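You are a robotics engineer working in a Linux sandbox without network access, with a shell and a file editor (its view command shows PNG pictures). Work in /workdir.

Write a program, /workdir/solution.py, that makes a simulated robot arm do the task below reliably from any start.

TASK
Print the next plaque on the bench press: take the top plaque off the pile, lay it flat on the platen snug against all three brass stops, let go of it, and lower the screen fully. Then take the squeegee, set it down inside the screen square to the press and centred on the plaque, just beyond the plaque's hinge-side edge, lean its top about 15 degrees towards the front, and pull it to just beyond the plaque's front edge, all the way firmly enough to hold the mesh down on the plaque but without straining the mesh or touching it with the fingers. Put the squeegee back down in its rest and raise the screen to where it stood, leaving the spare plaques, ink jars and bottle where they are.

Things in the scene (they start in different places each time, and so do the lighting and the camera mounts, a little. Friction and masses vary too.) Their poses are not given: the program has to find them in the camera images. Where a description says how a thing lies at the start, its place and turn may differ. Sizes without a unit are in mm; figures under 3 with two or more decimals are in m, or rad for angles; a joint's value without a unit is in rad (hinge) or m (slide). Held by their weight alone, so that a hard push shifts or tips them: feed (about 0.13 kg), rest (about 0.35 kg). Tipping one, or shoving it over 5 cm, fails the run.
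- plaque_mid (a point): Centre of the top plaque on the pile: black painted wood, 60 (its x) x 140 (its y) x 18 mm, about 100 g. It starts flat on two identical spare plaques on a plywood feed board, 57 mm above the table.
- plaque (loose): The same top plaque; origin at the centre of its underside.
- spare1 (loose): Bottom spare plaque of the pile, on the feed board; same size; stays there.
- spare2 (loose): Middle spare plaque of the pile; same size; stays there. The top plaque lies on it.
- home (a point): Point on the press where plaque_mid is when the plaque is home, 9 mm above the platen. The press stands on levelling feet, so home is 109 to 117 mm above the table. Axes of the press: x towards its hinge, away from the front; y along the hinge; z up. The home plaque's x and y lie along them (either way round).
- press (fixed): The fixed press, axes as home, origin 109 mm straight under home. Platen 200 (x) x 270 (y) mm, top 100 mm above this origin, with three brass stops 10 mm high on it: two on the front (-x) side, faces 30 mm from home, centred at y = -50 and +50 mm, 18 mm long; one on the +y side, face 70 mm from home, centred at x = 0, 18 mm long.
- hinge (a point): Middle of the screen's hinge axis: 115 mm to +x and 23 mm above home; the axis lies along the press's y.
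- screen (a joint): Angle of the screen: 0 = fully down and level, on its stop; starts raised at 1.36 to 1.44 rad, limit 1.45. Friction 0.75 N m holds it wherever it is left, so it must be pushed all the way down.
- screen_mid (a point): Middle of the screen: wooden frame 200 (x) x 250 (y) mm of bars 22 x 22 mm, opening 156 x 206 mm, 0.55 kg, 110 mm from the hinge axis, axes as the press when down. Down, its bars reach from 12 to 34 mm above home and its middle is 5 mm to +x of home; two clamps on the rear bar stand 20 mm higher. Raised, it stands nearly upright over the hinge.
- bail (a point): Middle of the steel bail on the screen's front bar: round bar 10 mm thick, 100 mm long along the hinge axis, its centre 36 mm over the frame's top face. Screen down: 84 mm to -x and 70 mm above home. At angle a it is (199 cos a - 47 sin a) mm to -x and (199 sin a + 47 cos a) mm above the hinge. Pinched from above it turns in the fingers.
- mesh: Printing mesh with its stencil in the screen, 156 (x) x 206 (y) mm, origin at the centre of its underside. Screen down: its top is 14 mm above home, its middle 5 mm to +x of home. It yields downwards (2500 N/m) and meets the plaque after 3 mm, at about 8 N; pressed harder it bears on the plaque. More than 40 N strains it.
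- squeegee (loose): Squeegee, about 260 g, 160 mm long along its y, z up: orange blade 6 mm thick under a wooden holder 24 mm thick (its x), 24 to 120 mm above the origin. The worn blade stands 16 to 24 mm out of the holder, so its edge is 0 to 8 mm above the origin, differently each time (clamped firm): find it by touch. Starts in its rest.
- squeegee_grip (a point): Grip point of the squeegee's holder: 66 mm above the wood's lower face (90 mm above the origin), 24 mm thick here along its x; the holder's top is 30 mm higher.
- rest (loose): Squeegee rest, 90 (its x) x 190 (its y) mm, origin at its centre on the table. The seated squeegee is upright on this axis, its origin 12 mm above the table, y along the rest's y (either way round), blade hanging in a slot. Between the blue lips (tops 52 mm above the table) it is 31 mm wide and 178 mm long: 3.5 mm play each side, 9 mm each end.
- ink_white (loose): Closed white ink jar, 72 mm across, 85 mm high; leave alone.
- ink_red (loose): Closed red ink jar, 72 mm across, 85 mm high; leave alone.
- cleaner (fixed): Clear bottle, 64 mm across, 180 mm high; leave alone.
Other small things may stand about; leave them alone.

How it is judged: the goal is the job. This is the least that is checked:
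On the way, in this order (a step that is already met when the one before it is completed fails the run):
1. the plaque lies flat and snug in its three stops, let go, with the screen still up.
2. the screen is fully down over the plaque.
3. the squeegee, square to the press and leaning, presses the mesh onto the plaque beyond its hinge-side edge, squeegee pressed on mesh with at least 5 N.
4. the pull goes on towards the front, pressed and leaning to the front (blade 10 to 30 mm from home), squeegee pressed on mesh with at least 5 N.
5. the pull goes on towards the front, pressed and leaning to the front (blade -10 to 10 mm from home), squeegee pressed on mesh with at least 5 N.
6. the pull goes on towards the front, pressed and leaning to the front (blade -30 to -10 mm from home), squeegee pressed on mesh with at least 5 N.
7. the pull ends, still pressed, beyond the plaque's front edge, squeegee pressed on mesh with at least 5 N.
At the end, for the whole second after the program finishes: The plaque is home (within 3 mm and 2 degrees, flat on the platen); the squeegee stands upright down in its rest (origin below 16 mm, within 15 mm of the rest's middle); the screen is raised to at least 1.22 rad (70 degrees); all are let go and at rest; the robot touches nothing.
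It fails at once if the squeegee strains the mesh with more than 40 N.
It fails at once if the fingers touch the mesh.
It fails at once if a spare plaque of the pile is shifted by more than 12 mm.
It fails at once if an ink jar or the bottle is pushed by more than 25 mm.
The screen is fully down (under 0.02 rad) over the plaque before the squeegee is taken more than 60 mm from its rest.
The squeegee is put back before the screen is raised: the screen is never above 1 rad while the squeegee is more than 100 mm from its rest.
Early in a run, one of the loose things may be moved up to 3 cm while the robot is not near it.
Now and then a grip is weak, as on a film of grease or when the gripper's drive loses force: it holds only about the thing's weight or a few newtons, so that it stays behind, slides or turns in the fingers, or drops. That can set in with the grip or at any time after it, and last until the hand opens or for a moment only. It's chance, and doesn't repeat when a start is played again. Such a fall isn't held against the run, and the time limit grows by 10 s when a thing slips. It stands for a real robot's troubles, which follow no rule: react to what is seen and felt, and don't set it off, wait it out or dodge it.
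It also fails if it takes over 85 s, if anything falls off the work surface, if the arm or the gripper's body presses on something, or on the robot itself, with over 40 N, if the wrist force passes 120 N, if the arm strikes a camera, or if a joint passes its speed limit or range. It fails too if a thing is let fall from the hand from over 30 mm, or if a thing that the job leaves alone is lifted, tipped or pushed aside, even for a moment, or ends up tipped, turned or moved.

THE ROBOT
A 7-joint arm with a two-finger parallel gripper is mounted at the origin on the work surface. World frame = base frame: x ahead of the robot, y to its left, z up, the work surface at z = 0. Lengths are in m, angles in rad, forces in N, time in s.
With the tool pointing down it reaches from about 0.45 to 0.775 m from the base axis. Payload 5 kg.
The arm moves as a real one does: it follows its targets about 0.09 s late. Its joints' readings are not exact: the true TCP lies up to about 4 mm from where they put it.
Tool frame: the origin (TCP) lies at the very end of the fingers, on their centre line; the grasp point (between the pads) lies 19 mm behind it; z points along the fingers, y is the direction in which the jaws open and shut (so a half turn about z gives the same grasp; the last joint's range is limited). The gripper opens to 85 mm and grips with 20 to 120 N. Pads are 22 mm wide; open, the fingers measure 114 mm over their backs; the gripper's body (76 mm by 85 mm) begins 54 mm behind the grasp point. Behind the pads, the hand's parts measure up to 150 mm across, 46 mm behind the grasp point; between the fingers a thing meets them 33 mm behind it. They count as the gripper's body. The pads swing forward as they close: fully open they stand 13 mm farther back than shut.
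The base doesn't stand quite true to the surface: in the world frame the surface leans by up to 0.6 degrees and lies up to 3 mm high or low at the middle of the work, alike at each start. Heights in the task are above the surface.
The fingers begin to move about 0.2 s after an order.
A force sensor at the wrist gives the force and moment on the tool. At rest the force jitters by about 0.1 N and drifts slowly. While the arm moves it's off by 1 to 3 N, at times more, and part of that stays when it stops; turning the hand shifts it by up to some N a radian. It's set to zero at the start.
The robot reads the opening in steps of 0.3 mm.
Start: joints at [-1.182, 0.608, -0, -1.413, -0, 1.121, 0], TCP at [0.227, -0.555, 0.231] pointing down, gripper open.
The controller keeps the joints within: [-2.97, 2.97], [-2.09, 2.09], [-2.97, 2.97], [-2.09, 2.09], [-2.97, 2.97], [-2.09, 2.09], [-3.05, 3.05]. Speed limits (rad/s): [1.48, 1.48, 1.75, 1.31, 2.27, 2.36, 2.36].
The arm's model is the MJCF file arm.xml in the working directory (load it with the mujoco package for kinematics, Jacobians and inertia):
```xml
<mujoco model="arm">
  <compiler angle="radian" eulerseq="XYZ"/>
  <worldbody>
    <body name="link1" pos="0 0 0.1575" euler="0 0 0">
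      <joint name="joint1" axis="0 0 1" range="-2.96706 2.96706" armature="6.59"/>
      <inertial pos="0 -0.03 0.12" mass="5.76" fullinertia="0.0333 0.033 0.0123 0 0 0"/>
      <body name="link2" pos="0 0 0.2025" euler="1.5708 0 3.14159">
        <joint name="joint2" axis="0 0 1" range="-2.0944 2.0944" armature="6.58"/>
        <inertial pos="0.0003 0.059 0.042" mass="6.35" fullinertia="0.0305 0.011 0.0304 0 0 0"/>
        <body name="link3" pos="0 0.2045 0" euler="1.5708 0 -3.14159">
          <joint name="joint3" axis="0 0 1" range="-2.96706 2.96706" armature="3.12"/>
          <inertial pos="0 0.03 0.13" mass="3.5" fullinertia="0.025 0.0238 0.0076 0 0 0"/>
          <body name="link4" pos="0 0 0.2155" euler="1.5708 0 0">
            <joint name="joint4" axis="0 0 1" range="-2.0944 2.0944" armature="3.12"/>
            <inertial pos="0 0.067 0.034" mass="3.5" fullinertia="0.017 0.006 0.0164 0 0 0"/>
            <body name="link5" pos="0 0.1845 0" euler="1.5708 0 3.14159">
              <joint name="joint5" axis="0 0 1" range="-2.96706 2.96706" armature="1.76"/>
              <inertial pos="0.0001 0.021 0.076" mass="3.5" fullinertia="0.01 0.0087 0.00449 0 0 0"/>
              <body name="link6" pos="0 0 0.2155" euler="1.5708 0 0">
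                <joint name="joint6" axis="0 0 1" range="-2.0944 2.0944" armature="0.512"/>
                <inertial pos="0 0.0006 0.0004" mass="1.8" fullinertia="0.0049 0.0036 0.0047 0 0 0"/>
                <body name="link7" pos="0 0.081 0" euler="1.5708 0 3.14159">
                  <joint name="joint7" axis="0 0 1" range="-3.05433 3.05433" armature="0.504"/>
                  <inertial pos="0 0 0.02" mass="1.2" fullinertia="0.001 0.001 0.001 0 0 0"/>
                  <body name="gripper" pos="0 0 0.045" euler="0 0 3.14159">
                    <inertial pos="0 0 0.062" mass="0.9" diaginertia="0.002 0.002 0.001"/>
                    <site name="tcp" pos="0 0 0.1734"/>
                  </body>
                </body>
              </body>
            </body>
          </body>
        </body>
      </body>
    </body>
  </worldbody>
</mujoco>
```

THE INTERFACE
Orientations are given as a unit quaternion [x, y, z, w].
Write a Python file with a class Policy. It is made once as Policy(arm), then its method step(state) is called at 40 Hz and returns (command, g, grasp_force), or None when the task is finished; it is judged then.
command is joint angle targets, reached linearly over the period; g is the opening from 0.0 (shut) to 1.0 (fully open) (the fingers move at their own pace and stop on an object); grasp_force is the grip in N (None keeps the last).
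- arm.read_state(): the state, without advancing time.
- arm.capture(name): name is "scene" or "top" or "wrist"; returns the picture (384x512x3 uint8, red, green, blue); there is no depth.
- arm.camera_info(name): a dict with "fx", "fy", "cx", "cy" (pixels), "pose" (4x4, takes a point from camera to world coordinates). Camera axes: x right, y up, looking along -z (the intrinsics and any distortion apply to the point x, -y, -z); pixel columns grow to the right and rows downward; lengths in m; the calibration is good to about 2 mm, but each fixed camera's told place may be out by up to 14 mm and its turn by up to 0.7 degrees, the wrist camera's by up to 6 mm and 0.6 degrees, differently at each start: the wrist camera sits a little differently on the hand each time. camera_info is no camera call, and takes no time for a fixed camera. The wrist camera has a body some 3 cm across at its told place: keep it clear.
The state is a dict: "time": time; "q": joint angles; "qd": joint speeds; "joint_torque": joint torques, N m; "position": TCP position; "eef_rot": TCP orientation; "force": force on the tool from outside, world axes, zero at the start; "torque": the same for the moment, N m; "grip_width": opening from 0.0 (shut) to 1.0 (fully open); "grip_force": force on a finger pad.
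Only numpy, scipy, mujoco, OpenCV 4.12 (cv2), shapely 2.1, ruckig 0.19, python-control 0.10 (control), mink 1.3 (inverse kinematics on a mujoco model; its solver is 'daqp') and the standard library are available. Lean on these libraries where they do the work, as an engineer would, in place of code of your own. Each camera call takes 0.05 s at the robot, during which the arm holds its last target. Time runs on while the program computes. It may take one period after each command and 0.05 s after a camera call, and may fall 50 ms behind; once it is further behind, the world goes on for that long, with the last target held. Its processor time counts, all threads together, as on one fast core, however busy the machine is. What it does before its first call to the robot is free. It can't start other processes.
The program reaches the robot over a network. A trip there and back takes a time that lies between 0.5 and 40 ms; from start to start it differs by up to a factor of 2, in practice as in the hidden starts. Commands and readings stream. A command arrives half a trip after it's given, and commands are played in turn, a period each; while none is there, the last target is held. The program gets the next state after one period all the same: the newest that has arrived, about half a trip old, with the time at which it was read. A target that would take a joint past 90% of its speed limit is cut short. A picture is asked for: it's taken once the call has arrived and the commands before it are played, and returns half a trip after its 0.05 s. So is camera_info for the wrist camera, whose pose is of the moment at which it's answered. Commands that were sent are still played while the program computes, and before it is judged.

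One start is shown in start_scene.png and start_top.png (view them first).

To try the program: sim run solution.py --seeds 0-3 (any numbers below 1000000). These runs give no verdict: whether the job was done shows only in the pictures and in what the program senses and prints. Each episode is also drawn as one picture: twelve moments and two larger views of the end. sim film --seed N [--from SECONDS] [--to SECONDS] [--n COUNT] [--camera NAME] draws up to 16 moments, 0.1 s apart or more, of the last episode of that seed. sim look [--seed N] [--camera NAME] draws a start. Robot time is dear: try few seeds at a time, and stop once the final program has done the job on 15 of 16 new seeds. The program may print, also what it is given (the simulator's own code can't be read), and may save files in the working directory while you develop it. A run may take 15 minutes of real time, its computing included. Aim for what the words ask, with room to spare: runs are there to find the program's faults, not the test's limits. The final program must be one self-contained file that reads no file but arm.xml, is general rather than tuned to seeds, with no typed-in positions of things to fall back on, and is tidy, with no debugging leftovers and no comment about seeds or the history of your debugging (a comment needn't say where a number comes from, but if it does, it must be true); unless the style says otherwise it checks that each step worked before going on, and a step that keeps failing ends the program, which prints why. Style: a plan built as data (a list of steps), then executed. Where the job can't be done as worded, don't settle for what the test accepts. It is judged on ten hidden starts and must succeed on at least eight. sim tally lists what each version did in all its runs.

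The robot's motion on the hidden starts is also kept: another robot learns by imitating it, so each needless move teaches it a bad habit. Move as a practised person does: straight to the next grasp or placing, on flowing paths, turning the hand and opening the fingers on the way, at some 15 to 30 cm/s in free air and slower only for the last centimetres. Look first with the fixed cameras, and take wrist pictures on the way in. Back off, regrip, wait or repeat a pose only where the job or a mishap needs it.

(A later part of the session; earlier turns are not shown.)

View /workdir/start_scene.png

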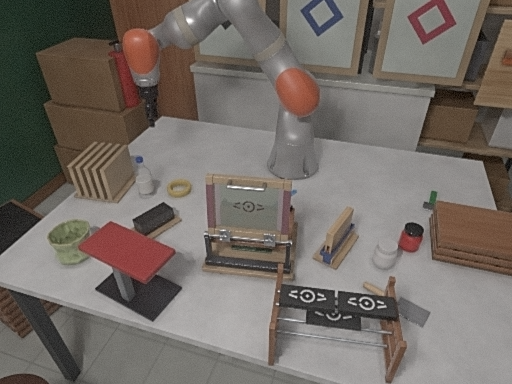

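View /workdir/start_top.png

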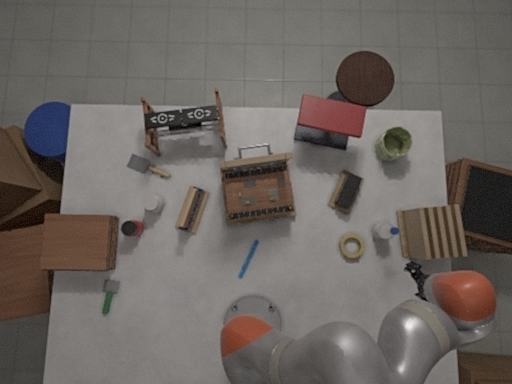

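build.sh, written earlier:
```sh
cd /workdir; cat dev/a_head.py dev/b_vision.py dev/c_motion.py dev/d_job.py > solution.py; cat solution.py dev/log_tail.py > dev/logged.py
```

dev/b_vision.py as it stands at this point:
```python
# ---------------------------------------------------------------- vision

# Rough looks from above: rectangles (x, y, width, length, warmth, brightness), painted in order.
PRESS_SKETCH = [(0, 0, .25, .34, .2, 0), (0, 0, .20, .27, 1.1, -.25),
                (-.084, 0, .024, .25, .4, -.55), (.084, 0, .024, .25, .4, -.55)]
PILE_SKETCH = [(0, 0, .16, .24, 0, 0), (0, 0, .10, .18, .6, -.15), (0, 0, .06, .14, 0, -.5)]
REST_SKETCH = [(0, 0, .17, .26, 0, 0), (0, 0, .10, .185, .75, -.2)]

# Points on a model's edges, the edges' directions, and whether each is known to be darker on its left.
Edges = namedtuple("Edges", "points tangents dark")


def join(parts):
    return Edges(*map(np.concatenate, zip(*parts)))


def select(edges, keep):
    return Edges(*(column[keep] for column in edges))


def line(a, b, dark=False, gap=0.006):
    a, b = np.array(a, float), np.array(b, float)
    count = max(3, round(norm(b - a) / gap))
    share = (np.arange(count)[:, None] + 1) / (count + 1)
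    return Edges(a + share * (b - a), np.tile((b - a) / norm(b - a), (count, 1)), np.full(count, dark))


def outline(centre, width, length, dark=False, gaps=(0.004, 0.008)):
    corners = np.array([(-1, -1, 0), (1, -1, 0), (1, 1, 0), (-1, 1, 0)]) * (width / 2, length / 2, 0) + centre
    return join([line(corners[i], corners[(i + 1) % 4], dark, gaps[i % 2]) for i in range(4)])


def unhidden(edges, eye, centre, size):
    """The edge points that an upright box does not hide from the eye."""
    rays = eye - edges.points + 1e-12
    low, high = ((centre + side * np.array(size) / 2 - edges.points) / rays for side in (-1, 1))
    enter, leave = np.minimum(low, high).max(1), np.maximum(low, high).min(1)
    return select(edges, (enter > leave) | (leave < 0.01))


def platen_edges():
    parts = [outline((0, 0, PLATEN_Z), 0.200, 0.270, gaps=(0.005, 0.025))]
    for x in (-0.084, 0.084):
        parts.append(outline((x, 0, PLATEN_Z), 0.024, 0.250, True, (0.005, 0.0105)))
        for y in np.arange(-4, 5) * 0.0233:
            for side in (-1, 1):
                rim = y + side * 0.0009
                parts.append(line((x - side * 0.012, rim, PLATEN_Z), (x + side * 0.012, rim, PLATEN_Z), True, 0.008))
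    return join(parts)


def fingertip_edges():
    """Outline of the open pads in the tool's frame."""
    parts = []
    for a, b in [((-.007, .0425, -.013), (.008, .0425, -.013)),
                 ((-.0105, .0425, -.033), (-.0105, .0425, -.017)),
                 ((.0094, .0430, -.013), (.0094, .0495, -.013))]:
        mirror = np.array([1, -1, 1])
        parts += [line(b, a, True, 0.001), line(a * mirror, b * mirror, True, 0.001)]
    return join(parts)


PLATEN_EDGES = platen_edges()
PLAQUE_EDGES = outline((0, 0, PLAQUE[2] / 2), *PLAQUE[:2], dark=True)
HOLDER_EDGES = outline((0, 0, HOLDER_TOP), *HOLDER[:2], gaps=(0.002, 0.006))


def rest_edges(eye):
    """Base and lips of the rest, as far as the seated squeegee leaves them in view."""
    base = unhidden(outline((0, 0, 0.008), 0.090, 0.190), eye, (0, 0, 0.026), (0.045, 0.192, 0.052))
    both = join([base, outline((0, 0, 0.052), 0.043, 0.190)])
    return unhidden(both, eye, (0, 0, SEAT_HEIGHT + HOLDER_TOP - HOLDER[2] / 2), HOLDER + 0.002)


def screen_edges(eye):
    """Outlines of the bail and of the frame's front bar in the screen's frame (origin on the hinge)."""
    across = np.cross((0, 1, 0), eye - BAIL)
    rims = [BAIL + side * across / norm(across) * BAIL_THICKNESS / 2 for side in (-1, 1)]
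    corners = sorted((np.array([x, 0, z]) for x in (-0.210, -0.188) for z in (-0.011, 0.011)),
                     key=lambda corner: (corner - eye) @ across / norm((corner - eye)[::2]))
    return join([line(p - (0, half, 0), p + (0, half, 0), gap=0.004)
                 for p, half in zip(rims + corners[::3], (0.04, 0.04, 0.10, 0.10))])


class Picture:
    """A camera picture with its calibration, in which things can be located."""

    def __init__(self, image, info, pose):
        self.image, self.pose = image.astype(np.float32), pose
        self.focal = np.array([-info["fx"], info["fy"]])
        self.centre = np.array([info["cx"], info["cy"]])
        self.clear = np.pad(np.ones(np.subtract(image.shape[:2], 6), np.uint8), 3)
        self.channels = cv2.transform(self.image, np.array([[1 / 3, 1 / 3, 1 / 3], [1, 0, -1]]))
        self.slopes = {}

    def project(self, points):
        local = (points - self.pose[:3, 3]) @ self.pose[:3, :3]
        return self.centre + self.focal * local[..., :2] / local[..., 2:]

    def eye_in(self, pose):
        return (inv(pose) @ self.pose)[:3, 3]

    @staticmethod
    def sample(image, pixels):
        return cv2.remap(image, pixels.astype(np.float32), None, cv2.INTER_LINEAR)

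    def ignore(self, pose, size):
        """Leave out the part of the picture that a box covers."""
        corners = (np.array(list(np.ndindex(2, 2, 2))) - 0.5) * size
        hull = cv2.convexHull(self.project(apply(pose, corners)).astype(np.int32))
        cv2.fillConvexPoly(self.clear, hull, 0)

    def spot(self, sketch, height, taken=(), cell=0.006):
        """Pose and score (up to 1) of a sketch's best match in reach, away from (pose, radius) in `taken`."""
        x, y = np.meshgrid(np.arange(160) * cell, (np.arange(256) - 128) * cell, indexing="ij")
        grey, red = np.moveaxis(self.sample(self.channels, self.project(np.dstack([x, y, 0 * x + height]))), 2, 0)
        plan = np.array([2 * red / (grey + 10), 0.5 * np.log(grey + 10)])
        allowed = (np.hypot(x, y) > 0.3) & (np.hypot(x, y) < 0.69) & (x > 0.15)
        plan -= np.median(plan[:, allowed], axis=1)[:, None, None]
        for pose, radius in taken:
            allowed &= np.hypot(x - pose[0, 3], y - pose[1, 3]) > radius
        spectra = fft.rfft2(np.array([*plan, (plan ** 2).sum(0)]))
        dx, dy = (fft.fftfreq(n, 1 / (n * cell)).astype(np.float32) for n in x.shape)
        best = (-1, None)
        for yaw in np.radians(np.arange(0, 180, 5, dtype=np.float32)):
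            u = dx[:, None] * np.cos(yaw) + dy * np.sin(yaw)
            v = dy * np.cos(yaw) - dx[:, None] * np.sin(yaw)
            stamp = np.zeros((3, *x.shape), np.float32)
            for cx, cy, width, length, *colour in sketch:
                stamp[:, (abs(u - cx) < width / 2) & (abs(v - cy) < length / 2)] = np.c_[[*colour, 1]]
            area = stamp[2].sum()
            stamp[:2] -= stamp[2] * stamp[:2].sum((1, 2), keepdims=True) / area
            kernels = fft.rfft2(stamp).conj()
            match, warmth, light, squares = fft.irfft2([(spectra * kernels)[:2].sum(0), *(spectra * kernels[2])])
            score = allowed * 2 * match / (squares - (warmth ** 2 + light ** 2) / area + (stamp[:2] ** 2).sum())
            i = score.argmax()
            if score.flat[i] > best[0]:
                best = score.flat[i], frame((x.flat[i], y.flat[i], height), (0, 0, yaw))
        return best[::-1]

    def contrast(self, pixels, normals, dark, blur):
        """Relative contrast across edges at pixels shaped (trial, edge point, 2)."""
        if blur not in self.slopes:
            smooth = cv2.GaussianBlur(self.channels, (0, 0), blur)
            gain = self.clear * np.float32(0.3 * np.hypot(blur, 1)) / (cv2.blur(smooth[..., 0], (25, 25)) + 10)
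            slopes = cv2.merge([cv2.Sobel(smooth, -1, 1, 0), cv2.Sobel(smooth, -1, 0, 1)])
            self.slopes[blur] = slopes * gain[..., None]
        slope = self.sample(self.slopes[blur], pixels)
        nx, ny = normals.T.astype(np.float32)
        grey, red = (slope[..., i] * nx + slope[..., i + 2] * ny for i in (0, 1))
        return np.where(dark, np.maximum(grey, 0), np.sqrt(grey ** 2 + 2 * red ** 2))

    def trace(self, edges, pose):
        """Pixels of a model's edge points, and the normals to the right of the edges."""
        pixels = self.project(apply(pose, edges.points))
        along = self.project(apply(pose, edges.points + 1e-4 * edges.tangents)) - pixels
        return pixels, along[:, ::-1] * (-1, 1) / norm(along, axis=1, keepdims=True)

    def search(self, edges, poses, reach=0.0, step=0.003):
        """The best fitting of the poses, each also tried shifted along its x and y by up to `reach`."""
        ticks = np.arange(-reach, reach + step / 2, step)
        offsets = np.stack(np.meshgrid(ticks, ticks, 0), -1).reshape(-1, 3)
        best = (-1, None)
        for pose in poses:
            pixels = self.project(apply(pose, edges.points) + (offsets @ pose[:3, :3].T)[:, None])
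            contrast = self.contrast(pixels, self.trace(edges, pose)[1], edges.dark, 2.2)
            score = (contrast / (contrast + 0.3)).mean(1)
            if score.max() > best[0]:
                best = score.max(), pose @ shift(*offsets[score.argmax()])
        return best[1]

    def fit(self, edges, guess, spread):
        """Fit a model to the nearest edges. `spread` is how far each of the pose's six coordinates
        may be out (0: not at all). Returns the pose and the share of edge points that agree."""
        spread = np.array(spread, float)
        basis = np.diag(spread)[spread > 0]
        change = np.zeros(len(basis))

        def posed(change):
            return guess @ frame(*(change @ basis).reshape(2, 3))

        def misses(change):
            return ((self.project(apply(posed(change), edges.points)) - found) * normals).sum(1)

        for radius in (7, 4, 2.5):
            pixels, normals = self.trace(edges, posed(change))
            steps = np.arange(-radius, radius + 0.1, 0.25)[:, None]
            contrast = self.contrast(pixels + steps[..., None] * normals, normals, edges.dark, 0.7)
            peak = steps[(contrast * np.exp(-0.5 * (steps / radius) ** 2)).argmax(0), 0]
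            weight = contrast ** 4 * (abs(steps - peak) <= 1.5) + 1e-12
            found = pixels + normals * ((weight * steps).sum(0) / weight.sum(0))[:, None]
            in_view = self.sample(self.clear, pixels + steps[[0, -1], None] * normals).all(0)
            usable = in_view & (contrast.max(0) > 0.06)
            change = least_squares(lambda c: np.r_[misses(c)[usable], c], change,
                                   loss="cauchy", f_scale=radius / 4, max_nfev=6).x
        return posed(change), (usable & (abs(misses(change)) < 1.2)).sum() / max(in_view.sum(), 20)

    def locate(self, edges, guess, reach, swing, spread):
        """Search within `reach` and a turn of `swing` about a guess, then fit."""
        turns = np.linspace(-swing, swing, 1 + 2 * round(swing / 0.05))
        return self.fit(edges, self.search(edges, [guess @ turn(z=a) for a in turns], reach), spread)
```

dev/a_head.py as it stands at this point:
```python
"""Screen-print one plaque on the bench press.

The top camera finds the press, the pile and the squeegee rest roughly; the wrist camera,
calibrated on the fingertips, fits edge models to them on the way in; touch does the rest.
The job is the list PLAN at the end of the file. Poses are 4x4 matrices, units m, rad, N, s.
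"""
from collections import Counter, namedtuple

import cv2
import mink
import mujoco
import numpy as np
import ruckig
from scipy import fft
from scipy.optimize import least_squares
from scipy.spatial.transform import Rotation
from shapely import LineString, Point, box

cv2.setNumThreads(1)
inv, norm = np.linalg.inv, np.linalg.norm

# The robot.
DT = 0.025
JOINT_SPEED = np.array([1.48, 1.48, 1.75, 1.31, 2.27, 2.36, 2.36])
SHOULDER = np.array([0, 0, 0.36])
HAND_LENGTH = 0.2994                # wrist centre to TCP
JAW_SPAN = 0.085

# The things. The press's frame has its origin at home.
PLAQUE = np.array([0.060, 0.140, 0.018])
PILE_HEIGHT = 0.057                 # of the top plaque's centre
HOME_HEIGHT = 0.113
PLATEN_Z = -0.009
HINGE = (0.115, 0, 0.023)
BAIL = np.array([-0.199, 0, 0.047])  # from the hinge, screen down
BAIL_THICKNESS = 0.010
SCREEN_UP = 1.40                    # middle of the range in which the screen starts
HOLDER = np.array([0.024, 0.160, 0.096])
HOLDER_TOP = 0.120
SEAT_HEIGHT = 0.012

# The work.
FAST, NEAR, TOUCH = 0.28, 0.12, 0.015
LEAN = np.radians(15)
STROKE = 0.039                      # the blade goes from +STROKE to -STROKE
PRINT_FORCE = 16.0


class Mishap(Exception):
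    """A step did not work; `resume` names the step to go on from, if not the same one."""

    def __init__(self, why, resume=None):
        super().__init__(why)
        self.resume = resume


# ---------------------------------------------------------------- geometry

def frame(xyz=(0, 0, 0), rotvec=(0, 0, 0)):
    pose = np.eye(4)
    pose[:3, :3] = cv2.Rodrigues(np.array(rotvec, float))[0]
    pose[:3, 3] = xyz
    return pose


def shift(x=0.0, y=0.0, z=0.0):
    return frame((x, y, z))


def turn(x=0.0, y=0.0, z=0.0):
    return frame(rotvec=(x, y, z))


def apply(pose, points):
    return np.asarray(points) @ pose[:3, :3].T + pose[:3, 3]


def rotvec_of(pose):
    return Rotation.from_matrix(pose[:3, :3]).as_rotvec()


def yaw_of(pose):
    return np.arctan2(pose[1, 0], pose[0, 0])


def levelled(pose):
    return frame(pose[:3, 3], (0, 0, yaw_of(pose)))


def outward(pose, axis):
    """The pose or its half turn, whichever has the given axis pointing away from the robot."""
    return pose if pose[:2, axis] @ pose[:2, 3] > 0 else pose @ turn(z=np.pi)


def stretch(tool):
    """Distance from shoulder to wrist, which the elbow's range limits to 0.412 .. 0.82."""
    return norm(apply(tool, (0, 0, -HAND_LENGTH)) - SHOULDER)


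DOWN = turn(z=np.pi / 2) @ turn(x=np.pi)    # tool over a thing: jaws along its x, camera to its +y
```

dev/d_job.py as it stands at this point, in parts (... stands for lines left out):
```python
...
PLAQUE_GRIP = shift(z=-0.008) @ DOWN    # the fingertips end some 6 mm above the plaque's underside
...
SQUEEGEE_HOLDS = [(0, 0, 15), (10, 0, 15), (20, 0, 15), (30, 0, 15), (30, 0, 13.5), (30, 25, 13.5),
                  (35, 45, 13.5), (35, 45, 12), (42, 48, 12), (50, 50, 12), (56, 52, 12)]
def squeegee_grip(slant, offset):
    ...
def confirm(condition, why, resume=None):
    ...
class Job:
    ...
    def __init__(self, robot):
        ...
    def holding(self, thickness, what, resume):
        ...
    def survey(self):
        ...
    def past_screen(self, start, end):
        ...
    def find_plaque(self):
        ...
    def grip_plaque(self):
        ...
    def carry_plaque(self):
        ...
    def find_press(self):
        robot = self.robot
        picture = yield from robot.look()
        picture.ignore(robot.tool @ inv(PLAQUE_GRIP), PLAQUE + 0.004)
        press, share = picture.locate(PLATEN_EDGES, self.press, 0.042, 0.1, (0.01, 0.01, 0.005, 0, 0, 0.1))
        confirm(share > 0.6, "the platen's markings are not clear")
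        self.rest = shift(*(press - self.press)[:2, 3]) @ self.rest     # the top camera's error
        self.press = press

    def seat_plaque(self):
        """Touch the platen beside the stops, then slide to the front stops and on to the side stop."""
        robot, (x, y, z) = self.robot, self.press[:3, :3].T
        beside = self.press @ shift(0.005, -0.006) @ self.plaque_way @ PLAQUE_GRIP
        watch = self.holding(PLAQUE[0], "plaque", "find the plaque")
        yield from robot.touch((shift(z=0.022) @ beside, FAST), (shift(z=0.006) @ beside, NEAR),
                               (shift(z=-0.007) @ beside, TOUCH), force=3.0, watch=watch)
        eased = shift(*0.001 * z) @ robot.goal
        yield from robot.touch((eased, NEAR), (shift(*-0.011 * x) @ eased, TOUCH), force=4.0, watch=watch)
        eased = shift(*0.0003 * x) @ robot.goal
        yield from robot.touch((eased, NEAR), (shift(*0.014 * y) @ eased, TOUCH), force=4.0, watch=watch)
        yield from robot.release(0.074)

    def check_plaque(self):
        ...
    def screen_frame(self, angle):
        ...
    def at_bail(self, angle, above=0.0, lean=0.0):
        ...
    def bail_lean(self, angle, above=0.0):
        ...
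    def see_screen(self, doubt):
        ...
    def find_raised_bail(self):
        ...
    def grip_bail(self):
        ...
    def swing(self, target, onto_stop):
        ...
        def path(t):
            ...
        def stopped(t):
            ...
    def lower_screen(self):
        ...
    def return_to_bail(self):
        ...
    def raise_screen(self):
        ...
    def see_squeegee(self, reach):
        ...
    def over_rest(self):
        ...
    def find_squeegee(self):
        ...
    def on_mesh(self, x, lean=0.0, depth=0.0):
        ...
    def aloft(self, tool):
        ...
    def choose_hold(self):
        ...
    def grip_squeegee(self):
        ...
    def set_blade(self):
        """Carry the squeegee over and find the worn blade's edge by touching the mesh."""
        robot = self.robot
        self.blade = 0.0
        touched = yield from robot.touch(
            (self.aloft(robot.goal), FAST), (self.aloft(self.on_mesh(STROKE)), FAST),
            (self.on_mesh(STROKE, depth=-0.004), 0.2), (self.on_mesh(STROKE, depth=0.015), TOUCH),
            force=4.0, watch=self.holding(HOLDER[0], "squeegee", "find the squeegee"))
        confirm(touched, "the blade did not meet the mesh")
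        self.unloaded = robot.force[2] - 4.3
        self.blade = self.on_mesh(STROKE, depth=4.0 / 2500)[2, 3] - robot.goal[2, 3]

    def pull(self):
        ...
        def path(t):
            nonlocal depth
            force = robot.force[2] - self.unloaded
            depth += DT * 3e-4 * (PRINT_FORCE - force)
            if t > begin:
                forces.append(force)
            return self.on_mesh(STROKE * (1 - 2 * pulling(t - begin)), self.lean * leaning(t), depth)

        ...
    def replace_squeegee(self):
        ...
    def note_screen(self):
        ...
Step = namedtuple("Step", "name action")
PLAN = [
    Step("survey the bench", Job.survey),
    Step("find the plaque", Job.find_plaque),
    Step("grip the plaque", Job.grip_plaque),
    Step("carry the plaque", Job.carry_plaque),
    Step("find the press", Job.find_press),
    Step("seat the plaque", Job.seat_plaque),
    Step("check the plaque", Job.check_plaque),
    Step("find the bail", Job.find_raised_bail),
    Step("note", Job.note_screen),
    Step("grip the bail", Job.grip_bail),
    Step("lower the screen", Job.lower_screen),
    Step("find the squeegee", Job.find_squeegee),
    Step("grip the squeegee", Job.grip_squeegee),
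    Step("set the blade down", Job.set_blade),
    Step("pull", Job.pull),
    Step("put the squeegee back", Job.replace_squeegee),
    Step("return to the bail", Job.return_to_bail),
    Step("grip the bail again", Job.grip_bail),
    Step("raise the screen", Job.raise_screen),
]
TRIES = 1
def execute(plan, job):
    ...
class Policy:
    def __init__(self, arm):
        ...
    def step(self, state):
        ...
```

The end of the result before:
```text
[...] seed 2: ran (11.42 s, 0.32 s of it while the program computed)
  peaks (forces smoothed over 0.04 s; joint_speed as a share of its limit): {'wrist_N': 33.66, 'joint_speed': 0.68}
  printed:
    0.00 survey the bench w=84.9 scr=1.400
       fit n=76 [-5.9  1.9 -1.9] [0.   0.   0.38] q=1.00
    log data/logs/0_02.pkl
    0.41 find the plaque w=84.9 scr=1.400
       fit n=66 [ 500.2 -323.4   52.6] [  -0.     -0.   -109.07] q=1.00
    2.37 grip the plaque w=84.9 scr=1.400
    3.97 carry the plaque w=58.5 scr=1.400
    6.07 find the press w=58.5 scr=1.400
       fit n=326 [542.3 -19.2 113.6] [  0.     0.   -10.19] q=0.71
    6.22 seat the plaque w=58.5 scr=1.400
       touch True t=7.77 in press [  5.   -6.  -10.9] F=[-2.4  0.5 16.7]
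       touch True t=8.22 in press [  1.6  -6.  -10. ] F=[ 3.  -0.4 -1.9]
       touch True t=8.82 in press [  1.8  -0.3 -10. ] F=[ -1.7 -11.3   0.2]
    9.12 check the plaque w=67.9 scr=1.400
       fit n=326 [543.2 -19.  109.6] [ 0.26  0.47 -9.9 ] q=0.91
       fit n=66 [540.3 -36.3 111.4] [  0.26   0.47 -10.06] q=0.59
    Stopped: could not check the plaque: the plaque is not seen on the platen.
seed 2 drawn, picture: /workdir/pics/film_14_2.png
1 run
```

```bash
cd /workdir; python dev/show.py 0 6.2 10
```

View /workdir/pics/m.png

View /workdir/pics/w.png

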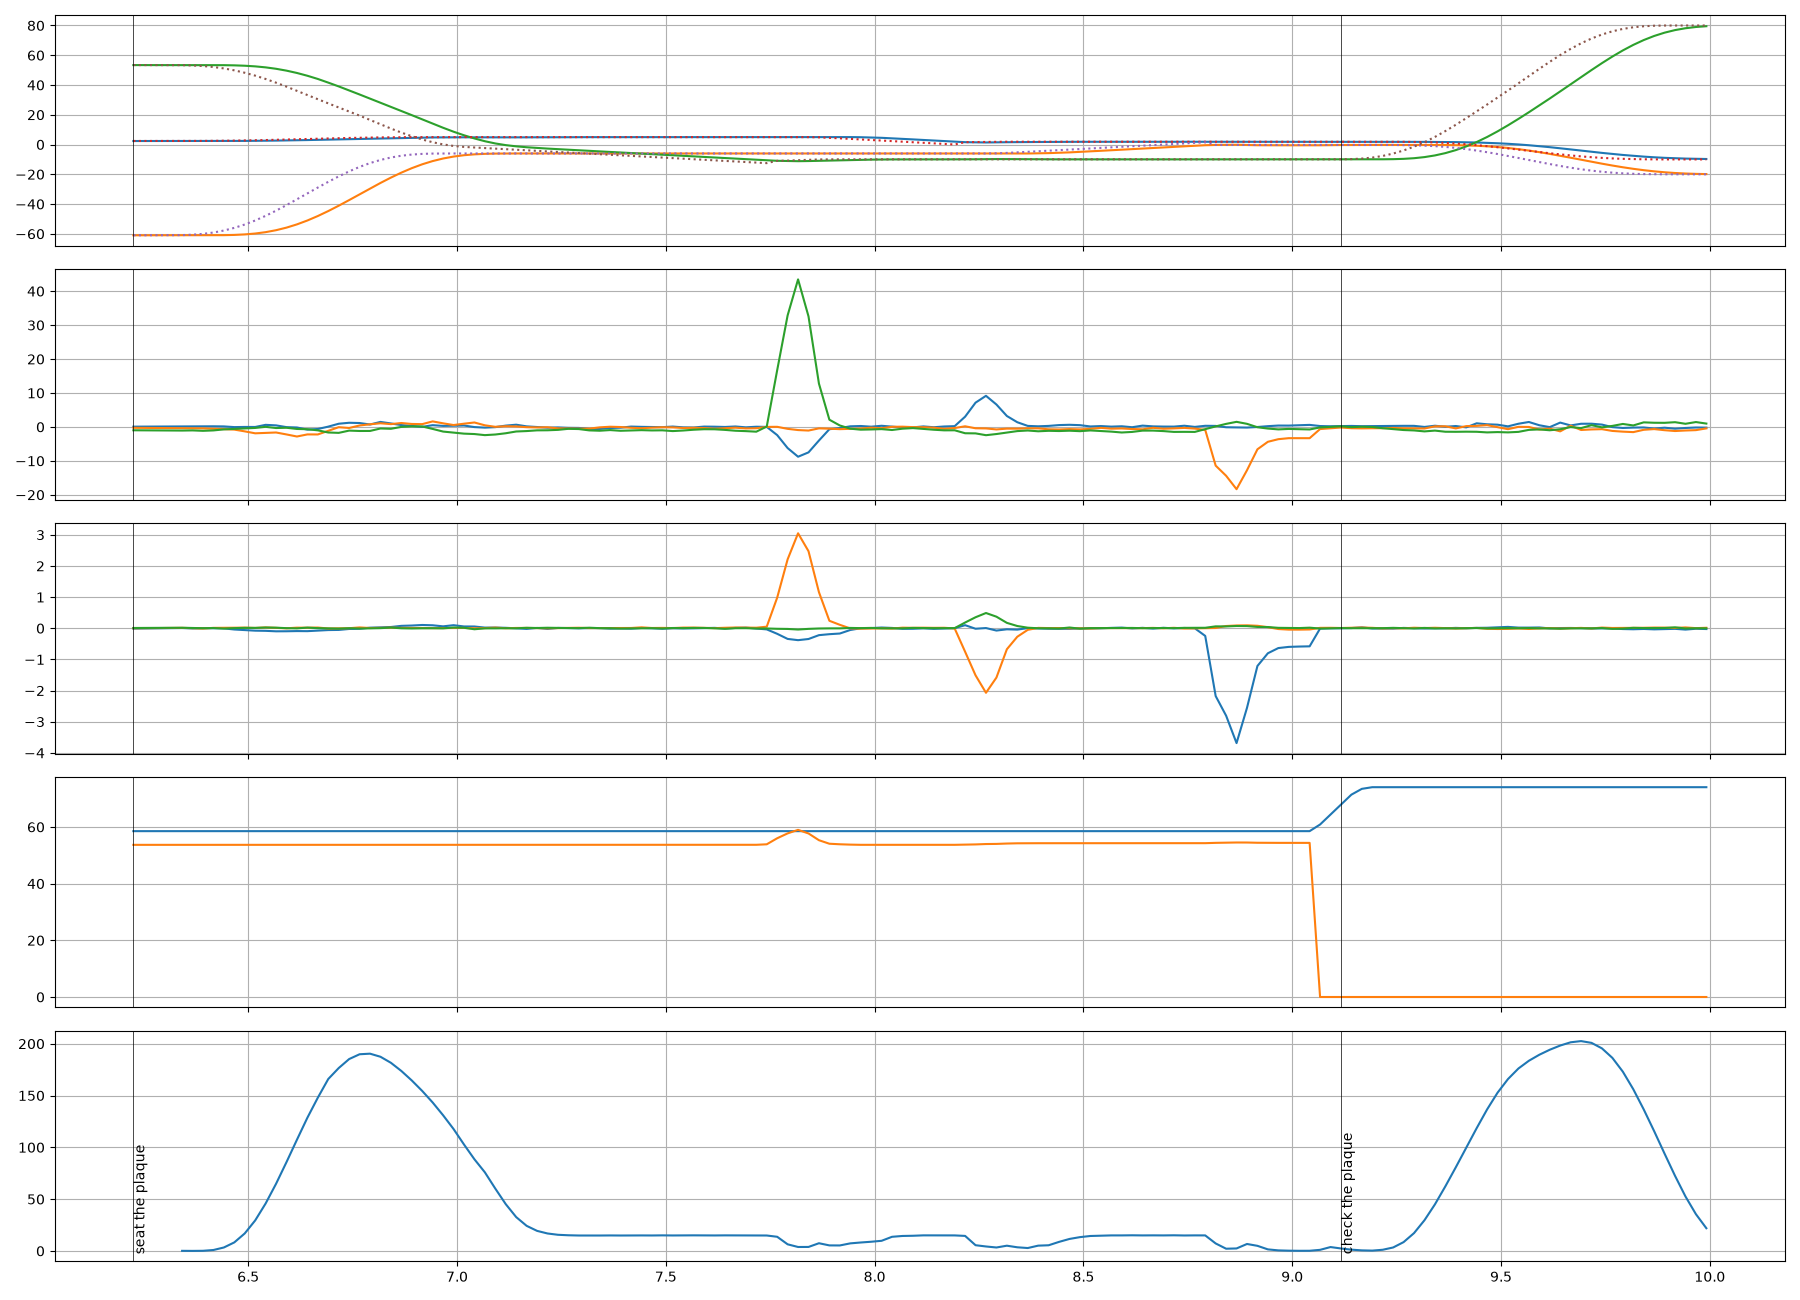

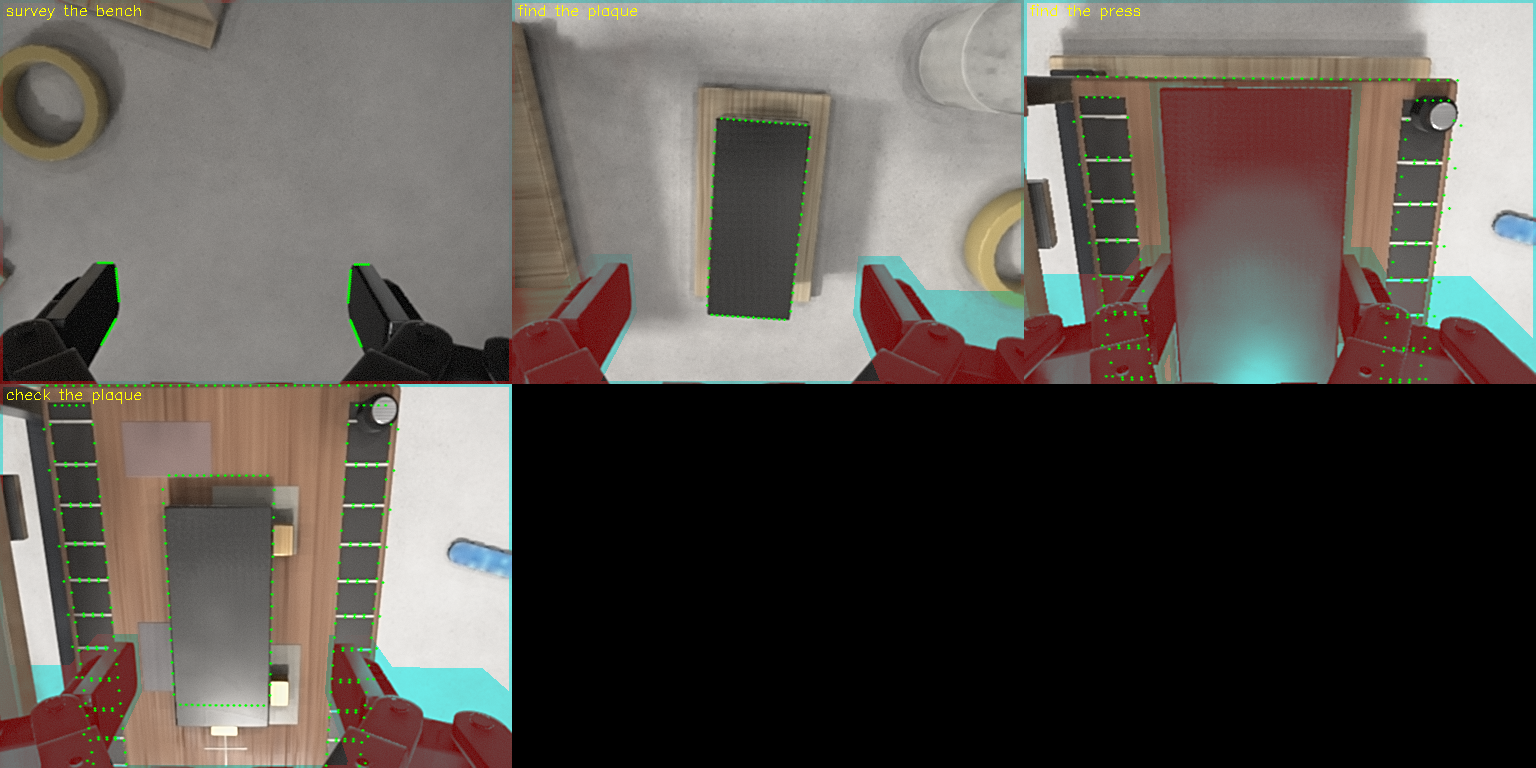

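```bash
cd /workdir; python - <<'E'
def sub(f,*prs):
    s=open(f).read()
    for a,b in prs:
        assert a in s,a
        s=s.replace(a,b)
    open(f,'w').write(s)
open('dev/ed.py','w').write('''def sub(f,*prs):
    s=open(f).read()
    for a,b in prs:
        assert a in s,a
        s=s.replace(a,b)
    open(f,'w').write(s)
''')
sub('dev/b_vision.py',("""            gain = self.clear * np.float32(0.3 * np.hypot(blur, 1)) / (cv2.blur(smooth[..., 0], (25, 25)) + 10)
            slopes = cv2.merge([cv2.Sobel(smooth, -1, 1, 0), cv2.Sobel(smooth, -1, 0, 1)])
            self.slopes[blur] = slopes * gain[..., None]
""","""            gain = self.clear * np.float32(0.3 * np.hypot(blur, 1))
            layers = (grey, gain / (cv2.blur(grey, (25, 25)) + 10)), (red / (grey + 20), 2 * gain)
            self.slopes[blur] = cv2.merge([cv2.Sobel(layer, -1, dx, 1 - dx) * weight
                                           for dx in (1, 0) for layer, weight in layers])
"""),("smooth = cv2.GaussianBlur(self.channels, (0, 0), blur)","grey, red = cv2.split(cv2.GaussianBlur(self.channels, (0, 0), blur))"),
("""        grey, red = (slope[..., i] * nx + slope[..., i + 2] * ny for i in (0, 1))
        return np.where(dark, np.maximum(grey, 0), np.sqrt(grey ** 2 + 2 * red ** 2))
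""","""        light, warmth = (slope[..., i] * nx + slope[..., i + 2] * ny for i in (0, 1))
        reverse = np.where(dark, -0.3, -1).astype(np.float32)       # glare can make black paint the lighter side
        return np.sqrt(np.maximum(light, reverse * light) ** 2 + np.maximum(warmth, reverse * warmth) ** 2)
"""),("known to be darker on its left","has black on its left"),("each is has","each has"),("< 0.69","< 0.71"))
sub('dev/a_head.py',("0.28, 0.12, 0.015","0.28, 0.12, 0.008"))
sub('dev/d_job.py',("0.042, 0.1, (0.01, 0.01, 0.005, 0, 0, 0.1))","0.042, 0.1, (0.01, 0.01, 0.005, 0.005, 0.005, 0.1))"),("self.press = press\n","self.press = levelled(press)\n"),
("shift(z=0.006) @ beside","shift(z=0.004) @ beside"),("depth += DT * 3e-4 * (PRINT_FORCE - force)","depth += DT * (1e-4 * (PRINT_FORCE - force) + 5e-4 * max(0, 9 - force))"),
("depth=0.015), TOUCH)","depth=0.015), 0.012)"))
E
sh dev/build.sh; sim run dev/logged.py --seeds 2;  python dev/show.py 1
```

View /workdir/pics/m.png

View /workdir/pics/w.png

```text
seed 2: ran (5.75 s, 0.28 s of it while the program computed)
  peaks (forces smoothed over 0.04 s; joint_speed as a share of its limit): {'wrist_N': 12.91, 'joint_speed': 0.32}
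  printed:
    0.00 survey the bench w=84.9 scr=1.400
       fit n=76 [-5.9  1.9 -1.9] [0.   0.   0.38] q=1.00
    log data/logs/1_86.pkl
    0.41 find the plaque w=84.9 scr=1.400
       fit n=66 [ 500.1 -323.4   52.5] [  -0.     -0.   -109.04] q=1.00
    2.37 grip the plaque w=84.9 scr=1.400
    4.03 carry the plaque w=58.5 scr=1.400
    Stopped: could not carry the plaque: the plaque slipped from the fingers.
seed 2 drawn, picture: /workdir/pics/film_15_2.png
1 run
```

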